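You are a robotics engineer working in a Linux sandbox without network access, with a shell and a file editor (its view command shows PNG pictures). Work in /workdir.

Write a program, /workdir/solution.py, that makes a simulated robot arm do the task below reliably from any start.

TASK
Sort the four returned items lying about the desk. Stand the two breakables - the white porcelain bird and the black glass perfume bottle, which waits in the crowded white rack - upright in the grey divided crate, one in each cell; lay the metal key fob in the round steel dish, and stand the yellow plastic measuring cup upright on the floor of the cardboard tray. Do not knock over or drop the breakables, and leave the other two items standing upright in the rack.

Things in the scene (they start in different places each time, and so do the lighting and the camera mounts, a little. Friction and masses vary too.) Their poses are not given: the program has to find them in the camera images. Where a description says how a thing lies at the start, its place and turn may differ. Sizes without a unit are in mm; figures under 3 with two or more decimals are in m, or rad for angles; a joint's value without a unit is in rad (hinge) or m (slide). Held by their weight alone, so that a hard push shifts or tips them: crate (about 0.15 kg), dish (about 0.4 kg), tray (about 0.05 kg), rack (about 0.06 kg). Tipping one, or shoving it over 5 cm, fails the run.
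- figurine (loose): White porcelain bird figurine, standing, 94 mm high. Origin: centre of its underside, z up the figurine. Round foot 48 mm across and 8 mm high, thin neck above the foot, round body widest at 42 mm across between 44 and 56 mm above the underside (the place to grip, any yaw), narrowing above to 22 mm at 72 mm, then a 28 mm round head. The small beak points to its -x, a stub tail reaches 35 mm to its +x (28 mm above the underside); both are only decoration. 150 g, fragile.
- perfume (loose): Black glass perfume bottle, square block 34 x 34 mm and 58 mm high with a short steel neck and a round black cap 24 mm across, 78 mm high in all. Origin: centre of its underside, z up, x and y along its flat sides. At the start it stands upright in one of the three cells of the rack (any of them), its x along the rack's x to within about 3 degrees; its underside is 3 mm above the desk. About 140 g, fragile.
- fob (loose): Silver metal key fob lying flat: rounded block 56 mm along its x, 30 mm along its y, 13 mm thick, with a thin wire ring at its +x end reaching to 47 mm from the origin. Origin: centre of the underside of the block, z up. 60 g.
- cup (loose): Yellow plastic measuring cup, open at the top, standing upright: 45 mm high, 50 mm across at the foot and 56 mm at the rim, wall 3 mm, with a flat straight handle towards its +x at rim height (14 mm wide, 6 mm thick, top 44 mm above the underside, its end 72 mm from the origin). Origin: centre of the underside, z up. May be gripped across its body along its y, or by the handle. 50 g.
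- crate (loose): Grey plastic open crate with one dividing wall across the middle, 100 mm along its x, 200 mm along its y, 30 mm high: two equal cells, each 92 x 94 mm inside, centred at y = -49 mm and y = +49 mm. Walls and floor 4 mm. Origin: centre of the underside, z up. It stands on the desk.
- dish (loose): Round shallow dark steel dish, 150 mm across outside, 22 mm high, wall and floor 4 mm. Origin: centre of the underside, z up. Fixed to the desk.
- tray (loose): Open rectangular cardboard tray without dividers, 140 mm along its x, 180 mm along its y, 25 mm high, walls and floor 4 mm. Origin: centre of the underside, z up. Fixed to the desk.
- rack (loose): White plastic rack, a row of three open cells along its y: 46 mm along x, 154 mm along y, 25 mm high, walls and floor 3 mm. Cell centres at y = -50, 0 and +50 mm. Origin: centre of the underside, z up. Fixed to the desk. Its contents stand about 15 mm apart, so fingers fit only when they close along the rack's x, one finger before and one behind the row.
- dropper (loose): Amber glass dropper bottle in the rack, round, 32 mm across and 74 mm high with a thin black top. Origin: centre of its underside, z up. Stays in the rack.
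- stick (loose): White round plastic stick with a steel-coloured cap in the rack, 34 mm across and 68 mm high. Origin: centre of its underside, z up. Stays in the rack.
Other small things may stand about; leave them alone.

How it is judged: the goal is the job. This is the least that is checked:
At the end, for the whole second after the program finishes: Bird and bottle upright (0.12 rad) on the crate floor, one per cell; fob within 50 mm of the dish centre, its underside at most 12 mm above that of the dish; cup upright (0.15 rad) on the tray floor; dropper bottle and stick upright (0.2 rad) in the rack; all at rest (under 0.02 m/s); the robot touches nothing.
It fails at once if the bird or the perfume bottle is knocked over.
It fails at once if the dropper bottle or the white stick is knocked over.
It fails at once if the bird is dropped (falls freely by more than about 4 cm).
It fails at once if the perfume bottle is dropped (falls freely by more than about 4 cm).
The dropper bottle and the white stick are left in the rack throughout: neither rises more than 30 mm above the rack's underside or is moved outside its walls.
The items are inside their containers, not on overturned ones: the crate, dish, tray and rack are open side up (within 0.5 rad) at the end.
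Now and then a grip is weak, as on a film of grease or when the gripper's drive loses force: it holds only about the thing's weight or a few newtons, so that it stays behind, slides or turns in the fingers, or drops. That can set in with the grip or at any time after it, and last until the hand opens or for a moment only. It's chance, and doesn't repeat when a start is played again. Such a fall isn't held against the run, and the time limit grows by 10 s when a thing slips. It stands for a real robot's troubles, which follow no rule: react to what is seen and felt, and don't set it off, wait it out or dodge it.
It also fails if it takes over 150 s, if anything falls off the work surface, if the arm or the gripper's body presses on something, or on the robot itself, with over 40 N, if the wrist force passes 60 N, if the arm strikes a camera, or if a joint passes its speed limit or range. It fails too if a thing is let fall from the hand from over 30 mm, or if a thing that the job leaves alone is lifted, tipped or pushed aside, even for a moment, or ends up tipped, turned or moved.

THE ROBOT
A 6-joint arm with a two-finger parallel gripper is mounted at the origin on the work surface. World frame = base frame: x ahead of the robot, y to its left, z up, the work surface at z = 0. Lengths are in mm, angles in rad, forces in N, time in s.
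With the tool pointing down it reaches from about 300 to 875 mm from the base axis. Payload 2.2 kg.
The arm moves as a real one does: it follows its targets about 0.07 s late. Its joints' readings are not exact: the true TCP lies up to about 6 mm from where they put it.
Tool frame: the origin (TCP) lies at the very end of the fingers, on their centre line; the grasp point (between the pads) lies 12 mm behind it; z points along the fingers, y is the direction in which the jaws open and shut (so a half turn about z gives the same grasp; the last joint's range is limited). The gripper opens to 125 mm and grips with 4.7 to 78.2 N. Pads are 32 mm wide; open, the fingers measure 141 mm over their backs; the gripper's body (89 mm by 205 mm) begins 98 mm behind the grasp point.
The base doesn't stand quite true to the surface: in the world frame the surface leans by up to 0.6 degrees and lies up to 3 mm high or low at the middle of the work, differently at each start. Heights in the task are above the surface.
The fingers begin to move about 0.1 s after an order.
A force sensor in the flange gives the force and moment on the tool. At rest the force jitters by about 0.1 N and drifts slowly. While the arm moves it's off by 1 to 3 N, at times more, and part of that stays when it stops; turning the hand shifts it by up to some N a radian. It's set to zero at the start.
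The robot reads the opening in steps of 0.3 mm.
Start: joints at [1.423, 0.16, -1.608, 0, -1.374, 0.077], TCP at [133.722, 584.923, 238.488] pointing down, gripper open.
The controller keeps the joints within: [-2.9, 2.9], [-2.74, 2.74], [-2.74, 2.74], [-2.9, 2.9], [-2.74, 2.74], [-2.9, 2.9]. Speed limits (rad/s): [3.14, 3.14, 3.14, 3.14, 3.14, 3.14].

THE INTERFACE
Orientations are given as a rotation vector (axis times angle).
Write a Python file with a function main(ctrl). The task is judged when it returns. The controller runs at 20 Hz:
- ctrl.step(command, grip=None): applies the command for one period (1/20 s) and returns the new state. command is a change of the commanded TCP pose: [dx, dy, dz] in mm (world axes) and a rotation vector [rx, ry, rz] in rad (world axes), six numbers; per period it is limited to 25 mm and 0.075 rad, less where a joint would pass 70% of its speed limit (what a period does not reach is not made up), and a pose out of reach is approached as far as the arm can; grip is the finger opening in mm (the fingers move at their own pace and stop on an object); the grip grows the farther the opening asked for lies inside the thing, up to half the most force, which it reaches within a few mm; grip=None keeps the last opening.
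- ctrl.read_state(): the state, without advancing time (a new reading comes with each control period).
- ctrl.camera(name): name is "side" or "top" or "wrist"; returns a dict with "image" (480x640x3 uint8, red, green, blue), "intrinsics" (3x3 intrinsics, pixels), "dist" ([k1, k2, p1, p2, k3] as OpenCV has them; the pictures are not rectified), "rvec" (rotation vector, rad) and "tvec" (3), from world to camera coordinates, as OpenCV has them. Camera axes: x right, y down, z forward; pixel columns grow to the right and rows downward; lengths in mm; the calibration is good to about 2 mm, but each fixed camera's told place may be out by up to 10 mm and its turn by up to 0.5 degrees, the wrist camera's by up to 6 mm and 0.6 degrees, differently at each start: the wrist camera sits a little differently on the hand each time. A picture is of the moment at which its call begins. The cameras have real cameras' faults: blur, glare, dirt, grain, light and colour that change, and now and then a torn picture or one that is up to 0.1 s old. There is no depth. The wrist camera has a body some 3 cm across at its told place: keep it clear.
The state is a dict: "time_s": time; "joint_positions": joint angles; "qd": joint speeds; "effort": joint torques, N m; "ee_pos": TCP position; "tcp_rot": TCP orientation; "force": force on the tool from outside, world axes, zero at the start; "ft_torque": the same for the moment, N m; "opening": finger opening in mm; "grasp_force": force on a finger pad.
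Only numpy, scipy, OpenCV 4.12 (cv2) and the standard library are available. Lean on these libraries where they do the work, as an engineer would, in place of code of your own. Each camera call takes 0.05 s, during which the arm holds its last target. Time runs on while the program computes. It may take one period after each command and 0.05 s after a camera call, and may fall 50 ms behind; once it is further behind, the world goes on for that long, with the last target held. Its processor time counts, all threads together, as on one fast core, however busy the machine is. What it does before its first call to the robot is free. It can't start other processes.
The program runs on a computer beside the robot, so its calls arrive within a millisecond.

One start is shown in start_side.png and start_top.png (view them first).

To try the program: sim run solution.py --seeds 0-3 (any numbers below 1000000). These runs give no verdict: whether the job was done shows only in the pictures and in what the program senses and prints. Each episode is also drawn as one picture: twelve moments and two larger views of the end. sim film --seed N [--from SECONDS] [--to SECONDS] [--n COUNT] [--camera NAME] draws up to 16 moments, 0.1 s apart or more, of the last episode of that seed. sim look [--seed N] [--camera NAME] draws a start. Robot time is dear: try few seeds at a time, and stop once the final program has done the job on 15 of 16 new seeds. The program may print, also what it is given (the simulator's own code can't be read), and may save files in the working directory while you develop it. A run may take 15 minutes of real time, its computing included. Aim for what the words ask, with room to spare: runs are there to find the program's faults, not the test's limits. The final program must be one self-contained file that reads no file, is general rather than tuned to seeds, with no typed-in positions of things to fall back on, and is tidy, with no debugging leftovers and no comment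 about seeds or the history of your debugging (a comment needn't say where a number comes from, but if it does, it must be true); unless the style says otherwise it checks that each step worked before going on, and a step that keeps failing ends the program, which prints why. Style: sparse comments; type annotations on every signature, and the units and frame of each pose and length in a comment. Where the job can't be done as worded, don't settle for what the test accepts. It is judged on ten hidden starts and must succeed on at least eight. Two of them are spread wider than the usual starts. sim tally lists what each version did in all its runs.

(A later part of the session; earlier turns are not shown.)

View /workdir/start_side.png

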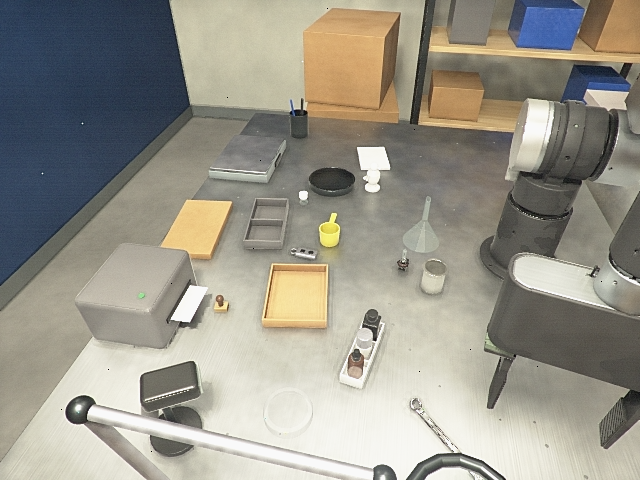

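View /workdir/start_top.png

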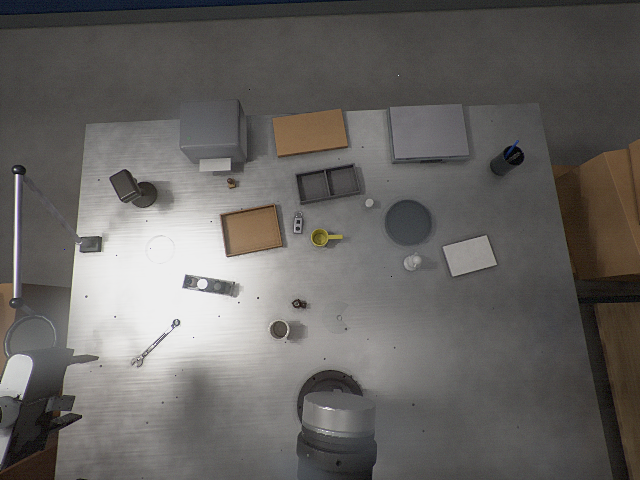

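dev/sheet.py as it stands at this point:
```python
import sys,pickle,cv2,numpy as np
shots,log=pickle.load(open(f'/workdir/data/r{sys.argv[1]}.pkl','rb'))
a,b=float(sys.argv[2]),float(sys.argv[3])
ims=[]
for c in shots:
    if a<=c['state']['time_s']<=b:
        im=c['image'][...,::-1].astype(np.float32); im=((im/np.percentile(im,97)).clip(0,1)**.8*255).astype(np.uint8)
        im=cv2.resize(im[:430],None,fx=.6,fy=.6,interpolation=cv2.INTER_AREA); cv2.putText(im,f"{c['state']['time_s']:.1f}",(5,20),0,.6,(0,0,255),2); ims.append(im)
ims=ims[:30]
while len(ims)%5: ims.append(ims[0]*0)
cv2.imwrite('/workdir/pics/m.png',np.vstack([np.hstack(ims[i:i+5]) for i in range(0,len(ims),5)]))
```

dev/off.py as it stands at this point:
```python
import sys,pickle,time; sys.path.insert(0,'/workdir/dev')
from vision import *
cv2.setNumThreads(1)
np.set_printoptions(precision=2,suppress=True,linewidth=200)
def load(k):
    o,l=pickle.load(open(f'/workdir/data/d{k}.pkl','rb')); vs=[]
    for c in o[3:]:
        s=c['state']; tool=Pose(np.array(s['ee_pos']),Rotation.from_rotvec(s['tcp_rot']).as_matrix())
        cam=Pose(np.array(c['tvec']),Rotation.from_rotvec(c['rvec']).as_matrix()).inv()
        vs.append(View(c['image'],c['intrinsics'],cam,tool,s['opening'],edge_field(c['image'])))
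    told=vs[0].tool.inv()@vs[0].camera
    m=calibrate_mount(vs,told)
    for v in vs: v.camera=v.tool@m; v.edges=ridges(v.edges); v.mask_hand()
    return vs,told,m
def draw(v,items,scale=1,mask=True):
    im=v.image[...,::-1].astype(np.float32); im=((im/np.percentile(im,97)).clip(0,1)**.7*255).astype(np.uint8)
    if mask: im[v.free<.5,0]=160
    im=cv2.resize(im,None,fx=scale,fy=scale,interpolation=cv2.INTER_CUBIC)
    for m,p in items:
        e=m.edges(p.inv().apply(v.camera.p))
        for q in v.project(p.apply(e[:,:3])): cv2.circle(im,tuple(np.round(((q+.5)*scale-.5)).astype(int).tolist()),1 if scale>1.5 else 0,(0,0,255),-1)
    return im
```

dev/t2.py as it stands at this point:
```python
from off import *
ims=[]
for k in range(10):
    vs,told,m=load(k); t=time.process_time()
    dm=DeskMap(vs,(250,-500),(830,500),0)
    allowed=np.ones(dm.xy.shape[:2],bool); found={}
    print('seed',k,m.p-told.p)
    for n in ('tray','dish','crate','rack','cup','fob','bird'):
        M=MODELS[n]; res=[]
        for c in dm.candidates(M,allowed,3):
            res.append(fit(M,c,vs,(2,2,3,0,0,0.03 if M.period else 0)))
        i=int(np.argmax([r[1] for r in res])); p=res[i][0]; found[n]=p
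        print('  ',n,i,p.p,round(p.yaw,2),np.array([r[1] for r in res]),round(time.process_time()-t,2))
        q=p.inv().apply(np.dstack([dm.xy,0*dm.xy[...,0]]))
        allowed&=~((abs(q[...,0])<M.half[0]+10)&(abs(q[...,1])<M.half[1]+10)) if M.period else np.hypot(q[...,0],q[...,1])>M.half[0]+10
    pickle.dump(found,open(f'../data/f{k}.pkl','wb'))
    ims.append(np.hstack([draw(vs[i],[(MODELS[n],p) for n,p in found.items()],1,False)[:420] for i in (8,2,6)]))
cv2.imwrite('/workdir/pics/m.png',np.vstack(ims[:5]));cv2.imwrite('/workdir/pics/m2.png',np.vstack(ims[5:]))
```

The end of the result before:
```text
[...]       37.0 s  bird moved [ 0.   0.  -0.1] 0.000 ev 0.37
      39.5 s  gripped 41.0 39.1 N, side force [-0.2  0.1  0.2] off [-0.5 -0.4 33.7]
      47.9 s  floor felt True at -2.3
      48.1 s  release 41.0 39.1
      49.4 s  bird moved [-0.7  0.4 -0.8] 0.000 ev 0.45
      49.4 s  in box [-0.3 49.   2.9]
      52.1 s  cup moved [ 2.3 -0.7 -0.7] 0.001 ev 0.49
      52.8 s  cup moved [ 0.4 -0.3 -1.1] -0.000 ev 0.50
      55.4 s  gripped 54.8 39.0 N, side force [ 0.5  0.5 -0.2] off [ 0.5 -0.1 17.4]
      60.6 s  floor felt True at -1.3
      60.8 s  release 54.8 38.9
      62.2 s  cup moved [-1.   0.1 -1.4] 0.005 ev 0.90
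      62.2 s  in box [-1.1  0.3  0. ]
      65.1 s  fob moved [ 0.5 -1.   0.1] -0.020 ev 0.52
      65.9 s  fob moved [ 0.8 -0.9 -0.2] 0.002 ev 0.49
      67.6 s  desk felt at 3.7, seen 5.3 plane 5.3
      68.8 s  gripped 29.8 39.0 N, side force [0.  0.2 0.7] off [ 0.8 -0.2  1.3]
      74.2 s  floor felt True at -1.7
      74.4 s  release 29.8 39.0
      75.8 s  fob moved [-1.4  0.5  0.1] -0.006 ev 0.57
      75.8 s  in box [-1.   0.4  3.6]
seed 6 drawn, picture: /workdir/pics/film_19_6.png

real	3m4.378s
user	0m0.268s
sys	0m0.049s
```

```bash
cd /workdir/dev; cat > gl.py <<'E'
import sys,pickle,cv2,numpy as np
rows=[]
for k in sys.argv[1:]:
    shots,log=pickle.load(open(f'/workdir/data/r{k}.pkl','rb'))
    t=np.array([s['time_s'] for s in log]); im=np.full((200,1900,3),255,np.uint8); T=max(80,t[-1])
    for key,col,f in (('opening',(255,0,0),lambda s:s['opening']*1.5),('gf',(0,0,255),lambda s:s['grasp_force']*4),('z',(0,150,0),lambda s:s['ee_pos'][2]),('fz',(0,0,0),lambda s:100+8*s['force'][2])):
        cv2.polylines(im,[np.c_[(t-20)/(T-20)*1900,195-np.array([f(s) for s in log])].astype(np.int32)],False,col,1)
    cv2.putText(im,k,(5,20),0,.7,(0,0,0),2); rows.append(im)
cv2.imwrite('/workdir/pics/m2.png',np.vstack(rows))
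E
python3 gl.py 0 1 2 3 4 5 6; python3 sheet.py 3 14 100; grep -h evidence ../data/r[1-6].txt
```

View /workdir/pics/m2.png

View /workdir/pics/m.png

```text
    cup: at [443.7 -60.    4.1], evidence [0.75, 0.17, 0.09] 0.75
    tray: at [ 610.1 -105.7    4.1], evidence [0.49, 0.18, 0.12] 0.49
    dish: at [ 563.1 -315.4    2.5], evidence [0.52, 0.08, 0.01] 0.52
    crate: at [669.1 179.   -0. ], evidence [0.46, 0.12, 0.09] 0.46
    perfume: at [ 437.  -201.2    5. ], evidence [0.59, 0.15, 0.15] 0.50
    fob: at [519.8 163.    4. ], evidence [0.49, 0.21, -0.07] 0.49
    bird: at [506.4 364.7   0.6], evidence [0.28, 0.12, 0.06] 0.28
    cup: at [485.7  74.9   3.1], evidence [0.65, 0.17, -0.03] 0.65
    tray: at [ 577.1 -338.7   -3.1], evidence [0.42, 0.24, 0.12] 0.42
    dish: at [495.  213.3   3.3], evidence [0.3, 0.16, 0.03] 0.30
    crate: at [ 6.807e+02 -2.540e+01  1.000e-01], evidence [0.37, 0.05, 0.04] 0.37
    perfume: at [426.6 -97.7   3.3], evidence [0.49, 0.13, 0.12] 0.45
    fob: at [363.4 333.4   3.4], evidence [0.49, 0.23, 0.04] 0.49
    bird: at [ 5.335e+02 -1.715e+02  2.000e-01], evidence [0.35, 0.08, 0.06] 0.35
    cup: at [ 287.3 -357.4   -2.8], evidence [0.67, 0.18, 0.16] 0.67
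    tray: at [ 6.473e+02 -6.000e-01  5.000e-01], evidence [0.48, 0.18, 0.06] 0.48
    dish: at [ 528.9 -300.8    1. ], evidence [0.41, 0.24, 0.02] 0.41
    crate: at [5.044e+02 3.948e+02 5.000e-01], evidence [0.45, 0.19, 0.11] 0.45
    perfume: at [381.5 310.2   2.5], evidence [0.66, 0.23, 0.05] 0.58
    fob: at [500.4 211.5   1.3], evidence [0.69, 0.36, 0.06] 0.69
    bird: at [ 510.2 -173.7    1.6], evidence [0.41, 0.11, 0.11] 0.41
    cup: at [ 322.  -289.5    7.9], evidence [0.67, 0.17, 0.14] 0.67
    tray: at [ 575.  -326.     3.7], evidence [0.5, 0.2, 0.12] 0.50
    dish: at [581.5 281.9   5.2], evidence [0.37, 0.16, 0.06] 0.37
    crate: at [ 6.142e+02 -1.000e-01  4.500e+00], evidence [0.51, 0.24, 0.11] 0.51
    perfume: at [429.8 246.5   7.6], evidence [0.58, 0.16, 0.07] 0.52
    fob: at [499.3 111.3   7.1], evidence [0.48, 0.32, 0.16] 0.48
    bird: at [492.8 -15.3   5.6], evidence [0.37, 0.14, 0.08] 0.37
    cup: at [ 5.189e+02 -1.013e+02  2.000e-01], evidence [0.64, 0.18, 0.17] 0.64
    tray: at [517.2 315.7   4.8], evidence [0.58, 0.21, 0.11] 0.58
    dish: at [686.3   1.3   2.6], evidence [0.41, 0.14, 0.03] 0.41
    crate: at [ 626.9 -243.5   -1.7], evidence [0.54, 0.05, 0.05] 0.54
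    perfume: at [444.1 -52.1   4.9], evidence [0.34, 0.33, 0.14] 0.37
    fob: at [382.6 269.8   6.1], evidence [0.74, 0.33, -0.03] 0.74
    bird: at [ 463.  -249.9    1. ], evidence [0.34, 0.07, 0.05] 0.34
    cup: at [503.6 166.8   6.8], evidence [0.66, 0.16, 0.14] 0.66
    tray: at [558.4 336.1   6.7], evidence [0.46, 0.18, 0.03] 0.46
    dish: at [611.2 -18.6   3.9], evidence [0.34, 0.11, 0.03] 0.34
    crate: at [ 593.5 -293.     3.1], evidence [0.61, 0.14, 0.05] 0.61
    perfume: at [456.   68.4   6.5], evidence [0.41, 0.16, 0.02] 0.37
    fob: at [ 408.8 -184.9    7.3], evidence [0.73, 0.36, 0.15] 0.73
    bird: at [361.7 371.1   3.4], evidence [0.3, 0.04, 0.03] 0.30
```

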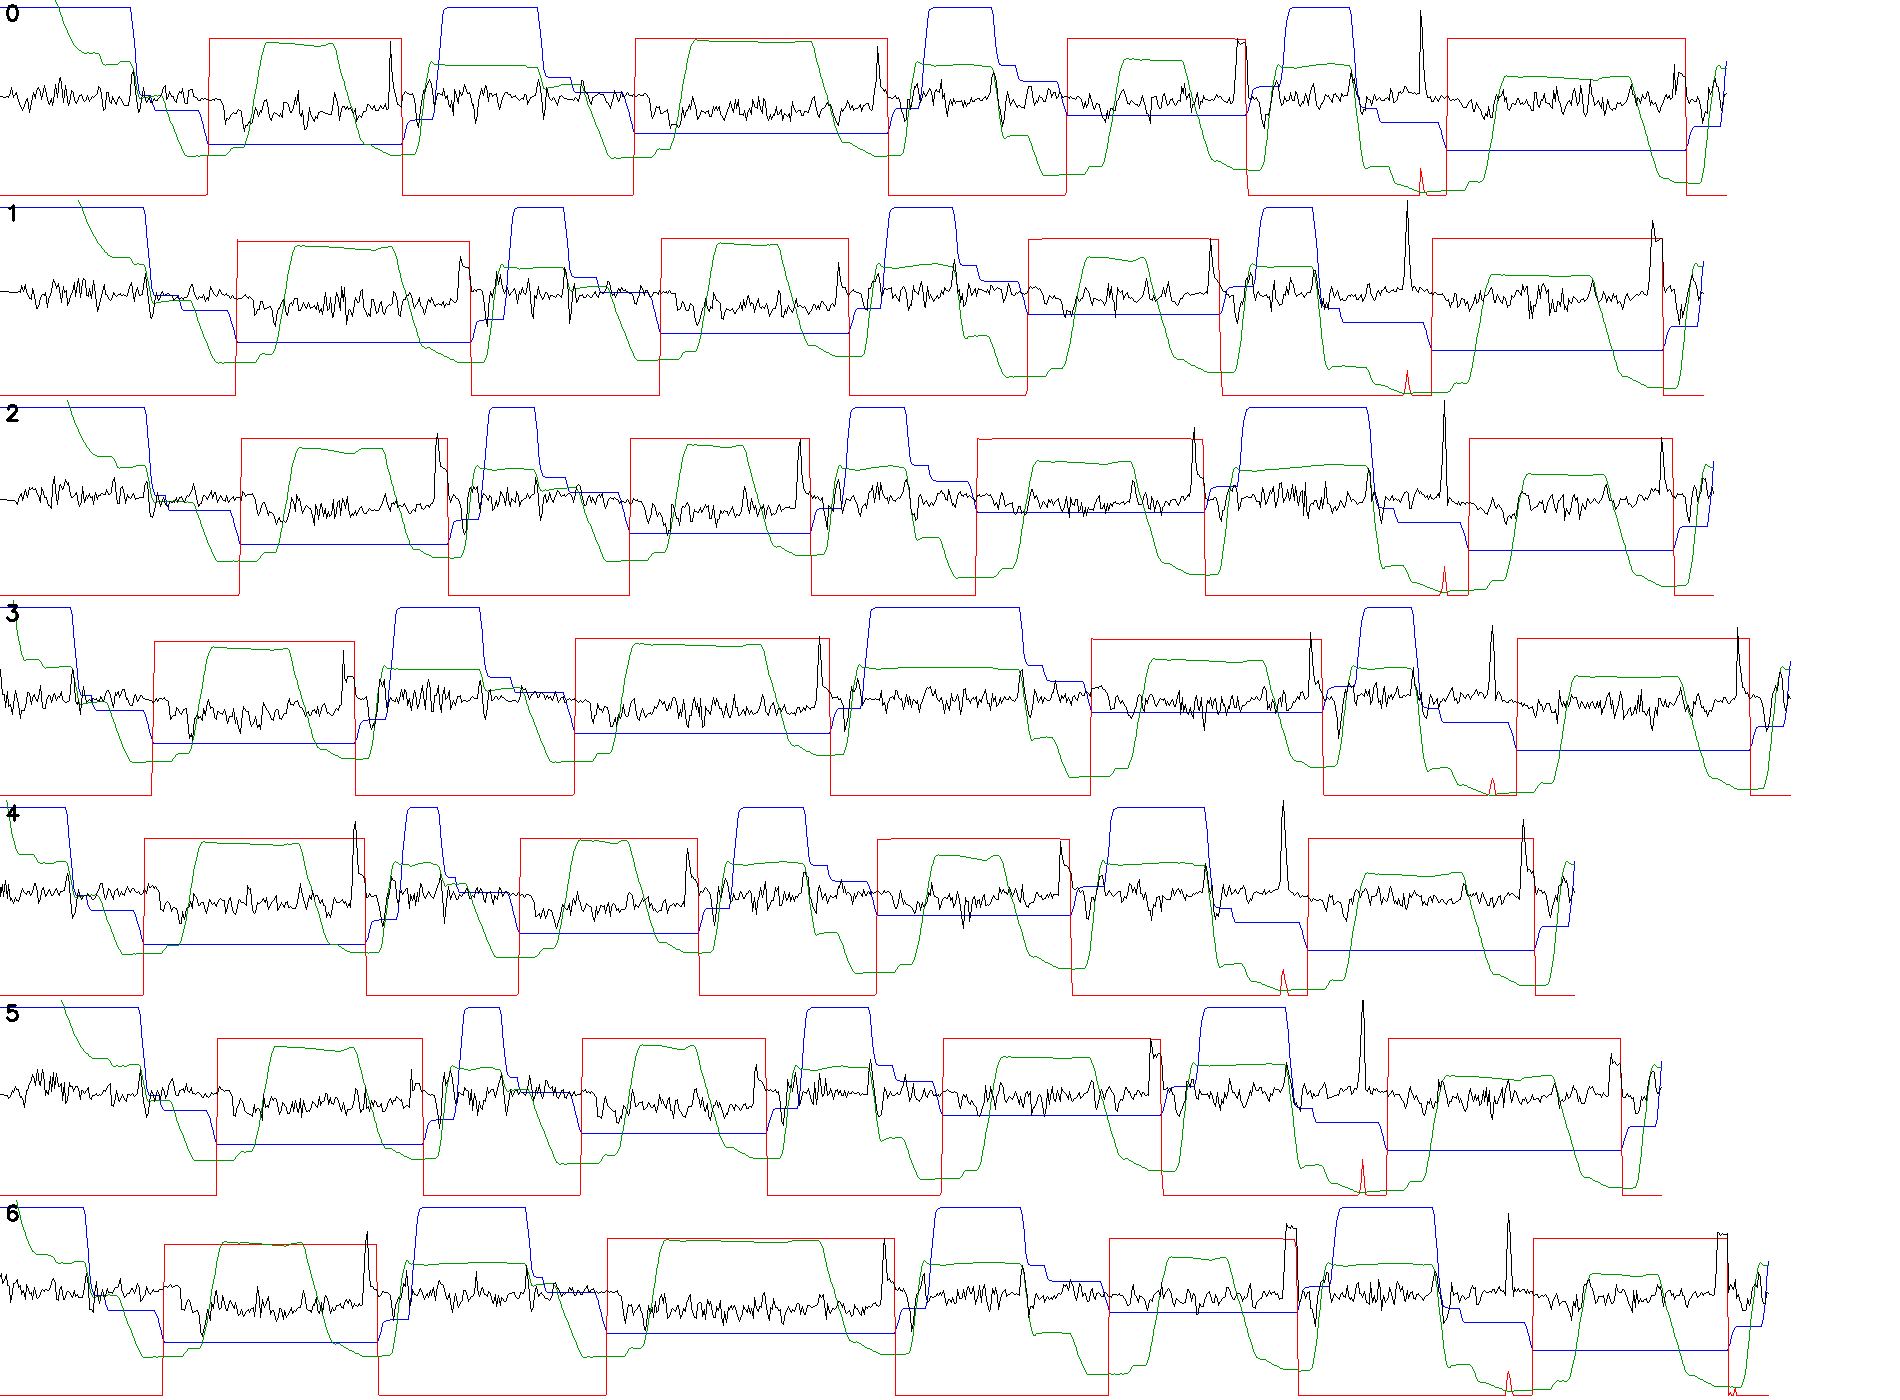

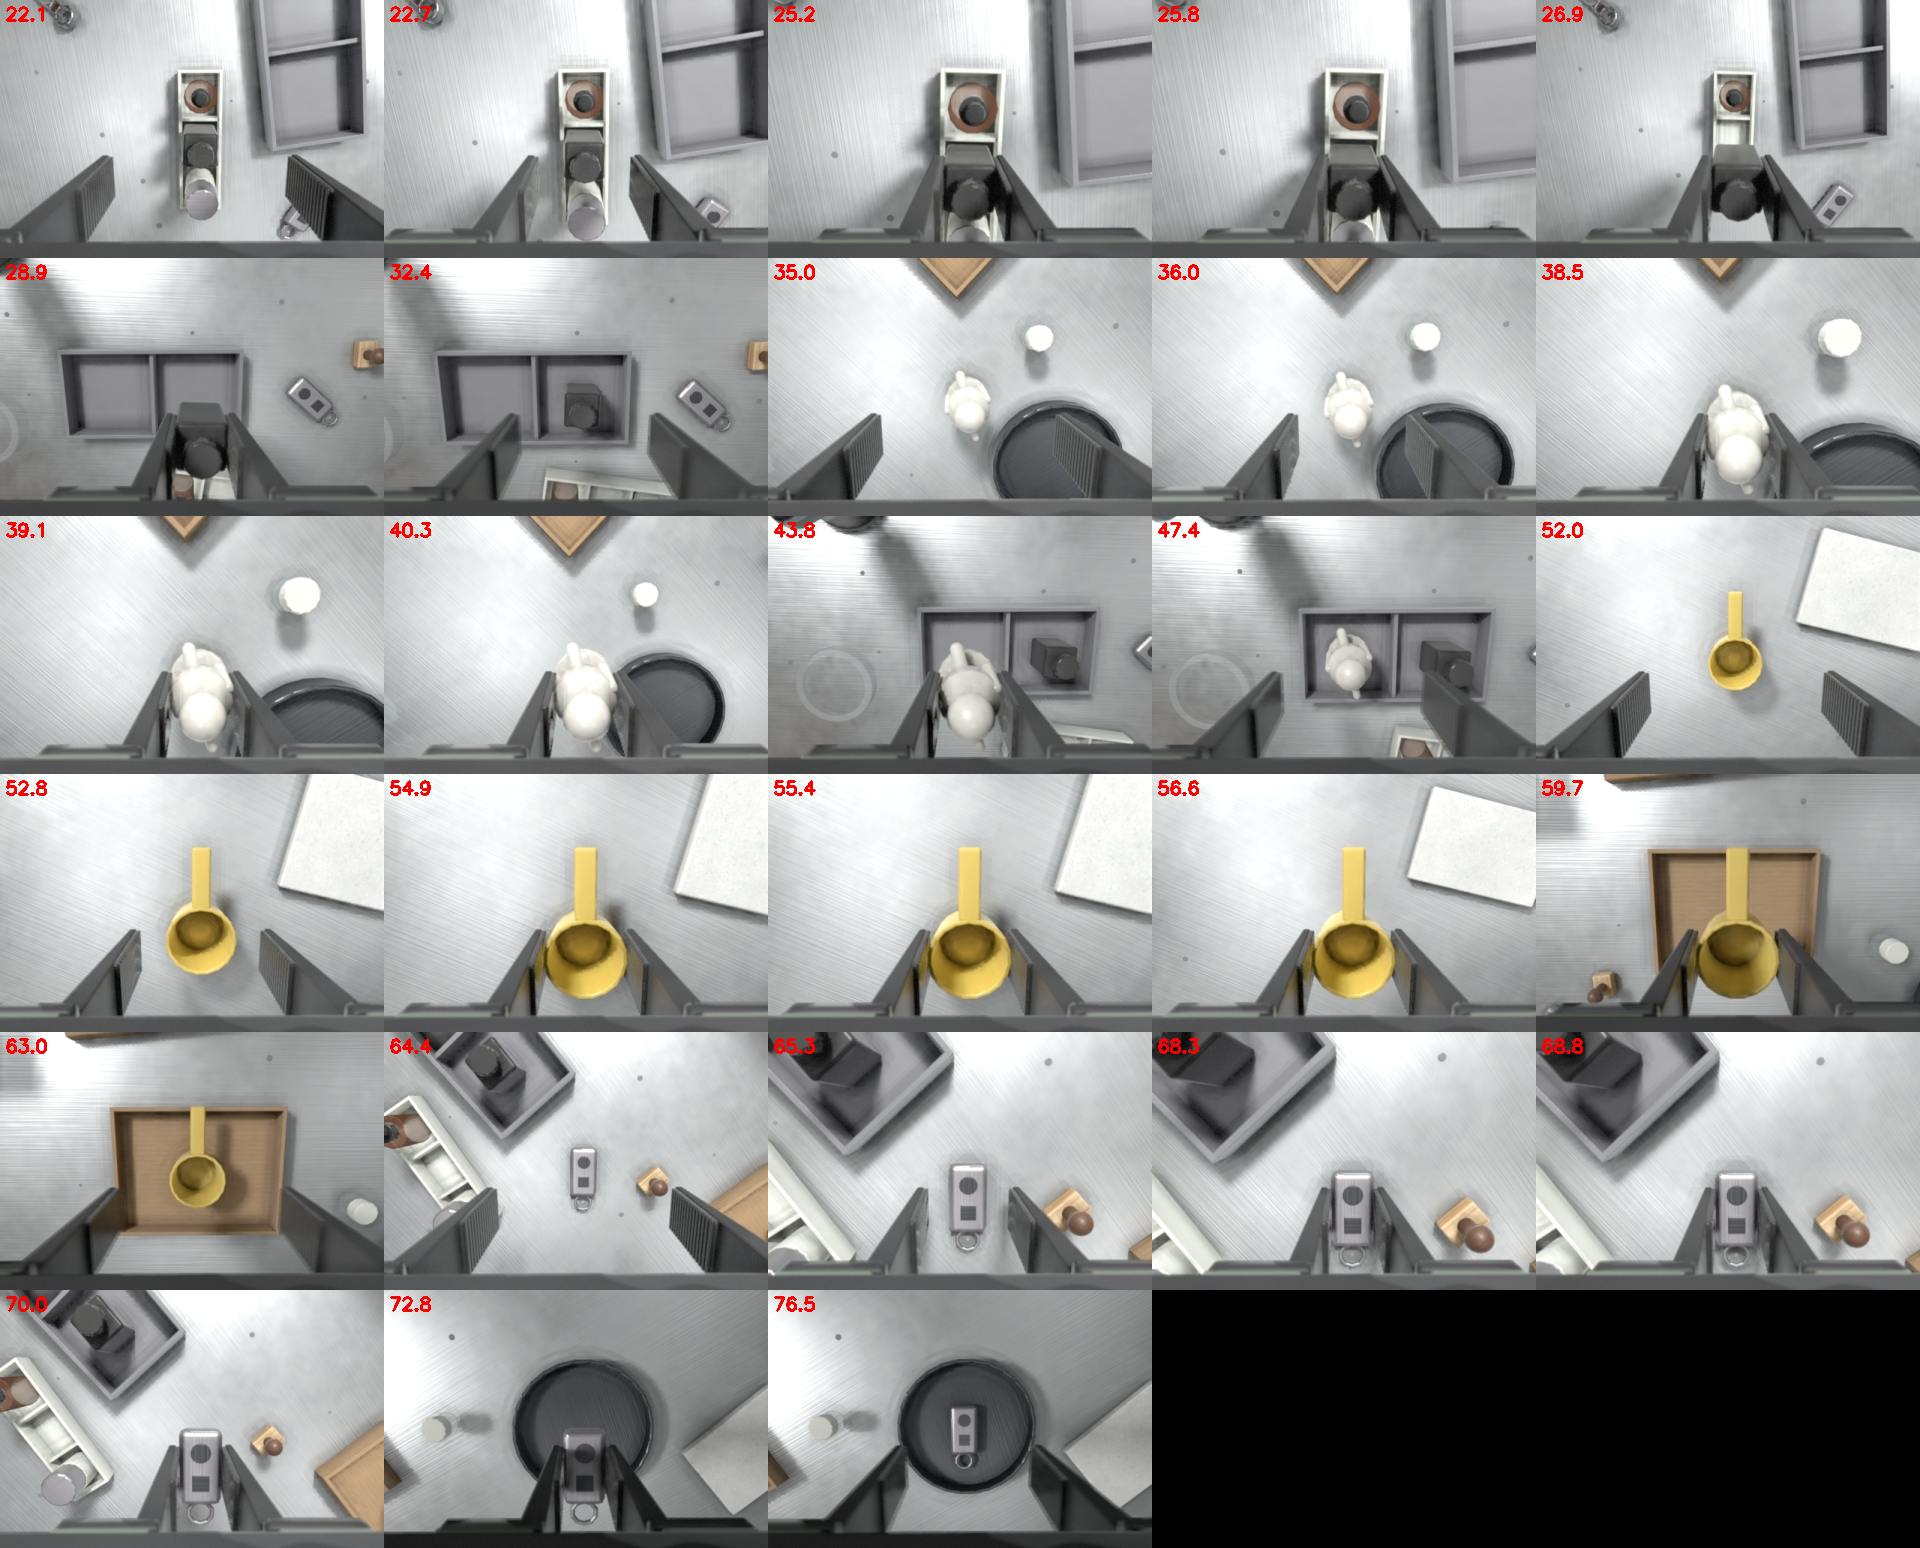

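```bash
cd /workdir/dev; cat >> off.py <<'E'
def mk(c):
    s=c['state']; tool=Pose(np.array(s['ee_pos']),Rotation.from_rotvec(s['tcp_rot']).as_matrix())
    cam=Pose(np.array(c['tvec']),Rotation.from_rotvec(c['rvec']).as_matrix()).inv()
    return View(c['image'],c['intrinsics'],cam,tool,s['opening'],edge_field(c['image']))
def loadr(k):
    o,l=pickle.load(open(f'/workdir/data/r{k}.pkl','rb')); vs=[mk(c) for c in o]
    told=vs[0].tool.inv()@vs[0].camera
    m=calibrate_mount(vs[:13],told)
    for v in vs: v.camera=v.tool@m; v.edges=ridges(v.edges); v.mask_hand()
    return vs,m,o
E
cat > t6.py <<'E'
from off import *
import copy
vs,m,o=loadr(0)
p=Pose.flat(585,378,4)
order=np.argsort([np.linalg.norm(v.project(p.p)-(320,200)) for v in vs[:13]])[:4]
rows=[np.hstack([cv2.getRectSubPix(draw(vs[i],[(MODELS['dish'],p)],2.3,False),(480,420),tuple(vs[i].project(p.p)*2.3)) for i in order])]
dm=DeskMap(vs[:13],(150,-620),(840,620),0); print([c.p for c in dm.candidates(MODELS['dish'],np.ones(dm.xy.shape[:2],bool),3)])
for k in range(7):
    vs,m,o=loadr(k); ims=[]
    for j,(n,tip) in enumerate((('perfume',31),('bird',33),('cup',18),('fob',2))):
        M=MODELS[n]; hv=vs[13+7*j+2:13+7*j+6]
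        for v in hv: v.camera=m; v.tool=Pose.flat(0,0,0)
        flip=np.diag([1.,-1,-1])
        c=[fit(M,Pose(np.array([0,0,tip]),flip@Pose.flat(0,0,0,y).r),hv[:1],(1,1,1.5,0,0,.05)) for y in ({'cup':[a+b for a in (0,np.pi) for b in (0,.25,-.25,.5,-.5)],'fob':[0,np.pi]}.get(n,[0]))]
        h,s0=max(c,key=lambda r:r[1]); out=[]
        for v in hv[1:]:
            q,s=fit(M,h,[v],(3,0.3,8,0,.15,0),rounds=3)
            pts=M.edges(h.inv().apply(m.p))[:,:3]
            d=np.linalg.norm(v.project(q.apply(pts))-v.project(h.apply(pts)),axis=1).mean()
            s1=fit(M,h,[v],(.3,.3,.3,0,0,0),rounds=1)[1]
            out.append(f"{(q.p-h.p).round(1)} {Rotation.from_matrix(q.r@h.r.T).as_rotvec()[1]:.2f} px{d:.1f} {s:.2f}/{s1:.2f}")
        print(k,n,h.p.round(1),round(s0,2),*out,sep=' | ')
        ims.append(cv2.getRectSubPix(draw(hv[3],[(M,h)],2,True),(480,420),(670,590)))
    if k in(0,1,5): rows.append(np.hstack(ims))
cv2.imwrite('/workdir/pics/m.png',np.vstack(rows))
E
python3 t6.py
```

View /workdir/pics/m.png

```text
[array([584., 380.,   0.]), array([594., 362.,   0.]), array([508., -38.,   0.])]
0 | perfume | [ 0.9  0.8 34.6] | 0.64 | [-3.2 -0.3  0.5] -0.05 px1.5 0.70/0.62 | [ 4.4 -0.1  6.3] 0.11 px3.0 0.67/0.61 | [ 0.9 -0.2  5.3] 0.05 px2.0 0.72/0.56
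0 | bird | [ 0.4  0.5 33.6] | 0.72 | [ 0.3 -0.   1.3] 0.01 px0.6 0.74/0.70 | [-0.2  0.   1.3] 0.00 px0.3 0.76/0.76 | [ 0.9 -0.3 -2.4] 0.00 px0.9 0.60/0.55
0 | cup | [-0.1  0.4 17.5] | 0.74 | [-0.   0.  -0.2] -0.00 px0.1 0.75/0.74 | [ 0.4  0.1 -0.5] 0.01 px0.5 0.85/0.85 | [-0.1  0.1  1.4] 0.02 px1.2 0.79/0.76
0 | fob | [-0.1 -0.1  2.3] | 0.75 | [-0.2  0.  -0.1] -0.03 px0.5 0.81/0.79 | [-0.6  0.   0.5] -0.04 px0.5 0.81/0.77 | [ 2.9  0.1 -7.7] -0.01 px2.2 0.85/0.76
1 | perfume | [-0.5 -0.  31.9] | 0.63 | [ 2.8 -0.3  0.8] 0.05 px1.4 0.70/0.57 | [ 0.  -0.4  2.8] 0.02 px1.4 0.76/0.62 | [0.3 0.  0.8] 0.01 px0.3 0.69/0.67
1 | bird | [ 0.5 -0.1 33.7] | 0.81 | [ 0.   0.1 -0.8] -0.01 px0.3 0.89/0.87 | [-0.5  0.  -1.3] -0.01 px0.8 0.77/0.73 | [ 0.3 -0.1 -1.9] -0.01 px0.5 0.58/0.56
1 | cup | [-0.2  0.1 20. ] | 0.73 | [-0.   0.  -0.2] -0.00 px0.2 0.81/0.81 | [-0.1  0.1 -0.1] -0.00 px0.3 0.83/0.82 | [ 0.  -0.2  0.1] -0.00 px0.7 0.73/0.74
1 | fob | [ 0.9 -0.1 -0.2] | 0.7 | [-0.5  0.1 -0.2] -0.05 px0.6 0.77/0.72 | [-0.7  0.   0.1] -0.06 px0.6 0.80/0.75 | [-3.4  0.1  0.5] -0.24 px2.5 0.81/0.67
2 | perfume | [-1.9  0.3 33.7] | 0.73 | [5.9 0.4 5.5] 0.13 px3.0 0.86/0.75 | [5.7 0.3 5.3] 0.12 px2.9 0.86/0.74 | [-0.5  0.1  5.2] 0.03 px1.6 0.87/0.77
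2 | bird | [ 0.3 -0.2 33.3] | 0.8 | [ 0.4 -0.  -0.4] 0.00 px0.3 0.86/0.84 | [-2.2  0.2  3.4] -0.01 px1.6 0.71/0.60 | [-2.3  0.1  2.6] -0.02 px1.7 0.71/0.59
2 | cup | [-0.5 -0.2 19.2] | 0.87 | [-0.2 -0.   0.9] 0.01 px0.7 0.90/0.88 | [-2.7 -0.   2.9] -0.03 px1.3 0.85/0.83 | [ 3.5 -0.  -3.3] 0.06 px1.5 0.88/0.84
2 | fob | [ 0.7 -0.2  0. ] | 0.81 | [-0.8 -0.   0.6] -0.04 px0.7 0.93/0.88 | [-0.9  0.   0.7] -0.05 px0.8 0.92/0.88 | [ 0.5 -0.1 -1.4] 0.00 px0.3 0.90/0.88
3 | perfume | [-1.   1.1 32.9] | 0.7 | [ 0.1 -0.   1.3] 0.01 px0.5 0.79/0.77 | [ 0.5 -0.2  1.5] 0.02 px0.9 0.86/0.80 | [-0.3  0.3  2.1] 0.01 px0.8 0.77/0.76
3 | bird | [ 0.6 -0.6 34.6] | 0.51 | [0.4 0.3 3.2] 0.03 px1.4 0.63/0.53 | [ 1.4  0.4 -0.2] 0.03 px2.0 0.66/0.48 | [-0.8  0.1  9. ] 0.07 px3.4 0.53/0.41
3 | cup | [ 0.4 -0.1 17.7] | 0.72 | [-1.   0.3  8.6] 0.02 px4.0 0.79/0.73 | [0.2 0.3 6.8] 0.03 px3.5 0.82/0.74 | [-0.4  0.2  7. ] 0.02 px3.5 0.81/0.75
3 | fob | [ 1.4 -0.1 -0.9] | 0.86 | [-2.1  0.1  1.8] -0.11 px1.6 0.92/0.83 | [-2.1  0.1  1.7] -0.12 px1.7 0.85/0.84 | [-0.6 -0.2  0.6] -0.05 px0.9 0.80/0.79
4 | perfume | [-0.6  0.9 30.4] | 0.81 | [-0.1 -0.  13.6] 0.06 px4.2 0.86/0.80 | [-0.   0.  12.3] 0.06 px3.8 0.90/0.81 | [ 3.3  0.3 15.7] 0.12 px5.1 0.98/0.74
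4 | bird | [ 0.2  0.  33.1] | 0.77 | [ 0.2 -0.  -0.3] 0.00 px0.1 0.78/0.78 | [-0.8  0.  -1.5] -0.02 px1.1 0.69/0.62 | [-2.   0.1  0.8] -0.02 px1.7 0.47/0.45
4 | cup | [ 0.   0.2 18.4] | 0.79 | [-0.5  0.  -0.4] -0.01 px0.4 0.90/0.88 | [-0.3 -0.1 -1.7] -0.01 px0.9 0.97/0.95 | [-1.  -0.1  2.1] -0.00 px1.3 0.87/0.84
4 | fob | [ 0.1 -0.1 -0.4] | 0.77 | [-1.4 -0.  -1.1] -0.12 px1.4 0.87/0.78 | [-1.4 -0.  -1.4] -0.13 px1.5 0.98/0.86 | [-0.4 -0.1 -2.5] -0.08 px1.2 0.85/0.74
5 | perfume | [ 0.4  1.  31. ] | 0.89 | [ 4.4  0.  10.5] 0.12 px3.9 0.99/0.87 | [ 3.2  0.  15.8] 0.12 px5.2 1.04/0.91 | [10.8 -0.  16.5] 0.06 px30.7 0.50/0.79
5 | bird | [ 0.5 -0.2 33.9] | 0.82 | [-0.2 -0.   2.5] 0.01 px0.9 0.82/0.86 | [-0.7 -0.1 -1.5] -0.01 px1.0 0.77/0.69 | [ 0.5 -0.1 -3. ] -0.01 px0.8 0.56/0.54
5 | cup | [-0.3  0.3 17.8] | 0.77 | [-0.2  0.  -0.2] -0.00 px0.2 0.79/0.78 | [ 0.2 -0.3 -2.3] 0.00 px1.5 0.96/0.90 | [-0.1  0.  -0.5] -0.00 px0.3 0.86/0.85
5 | fob | [ 1.1 -0.1 -0.2] | 0.84 | [-0.6 -0.  -2.1] -0.08 px1.8 1.00/0.90 | [-2.3 -0.  -1.2] -0.18 px3.0 1.09/0.87 | [-0.9 -0.2 -0.2] -0.09 px1.5 0.89/0.88
6 | perfume | [-1.1  1.5 34.7] | 0.56 | [ 3.9 -0.3  5. ] 0.08 px3.0 0.76/0.60 | [ 2.5 -0.5  2.9] 0.05 px2.5 0.77/0.61 | [ 8.1 -0.1  3.7] 0.14 px3.9 0.85/0.58
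6 | bird | [ 0.4  0.4 33.6] | 0.74 | [ 0.1 -0.   0.2] 0.00 px0.2 0.76/0.75 | [ 0.1  0.  -0.8] -0.00 px0.4 0.71/0.70 | [-1.6  0.1 -0.5] -0.02 px1.8 0.54/0.52
6 | cup | [ 0.5  0.3 18.6] | 0.76 | [-0.5  0.   0.8] -0.01 px0.3 0.77/0.77 | [ 1.4 -0.1 -0.9] 0.02 px0.6 0.87/0.87 | [-0.7  0.1  1.6] -0.00 px0.7 0.65/0.62
6 | fob | [0.  0.1 2.3] | 0.84 | [ 0.1 -0.1 -0.4] -0.01 px0.3 0.86/0.85 | [-0.3 -0.   0.2] -0.02 px0.3 0.93/0.91 | [ 0.6 -0.  -1.7] -0.02 px0.7 0.91/0.85
```

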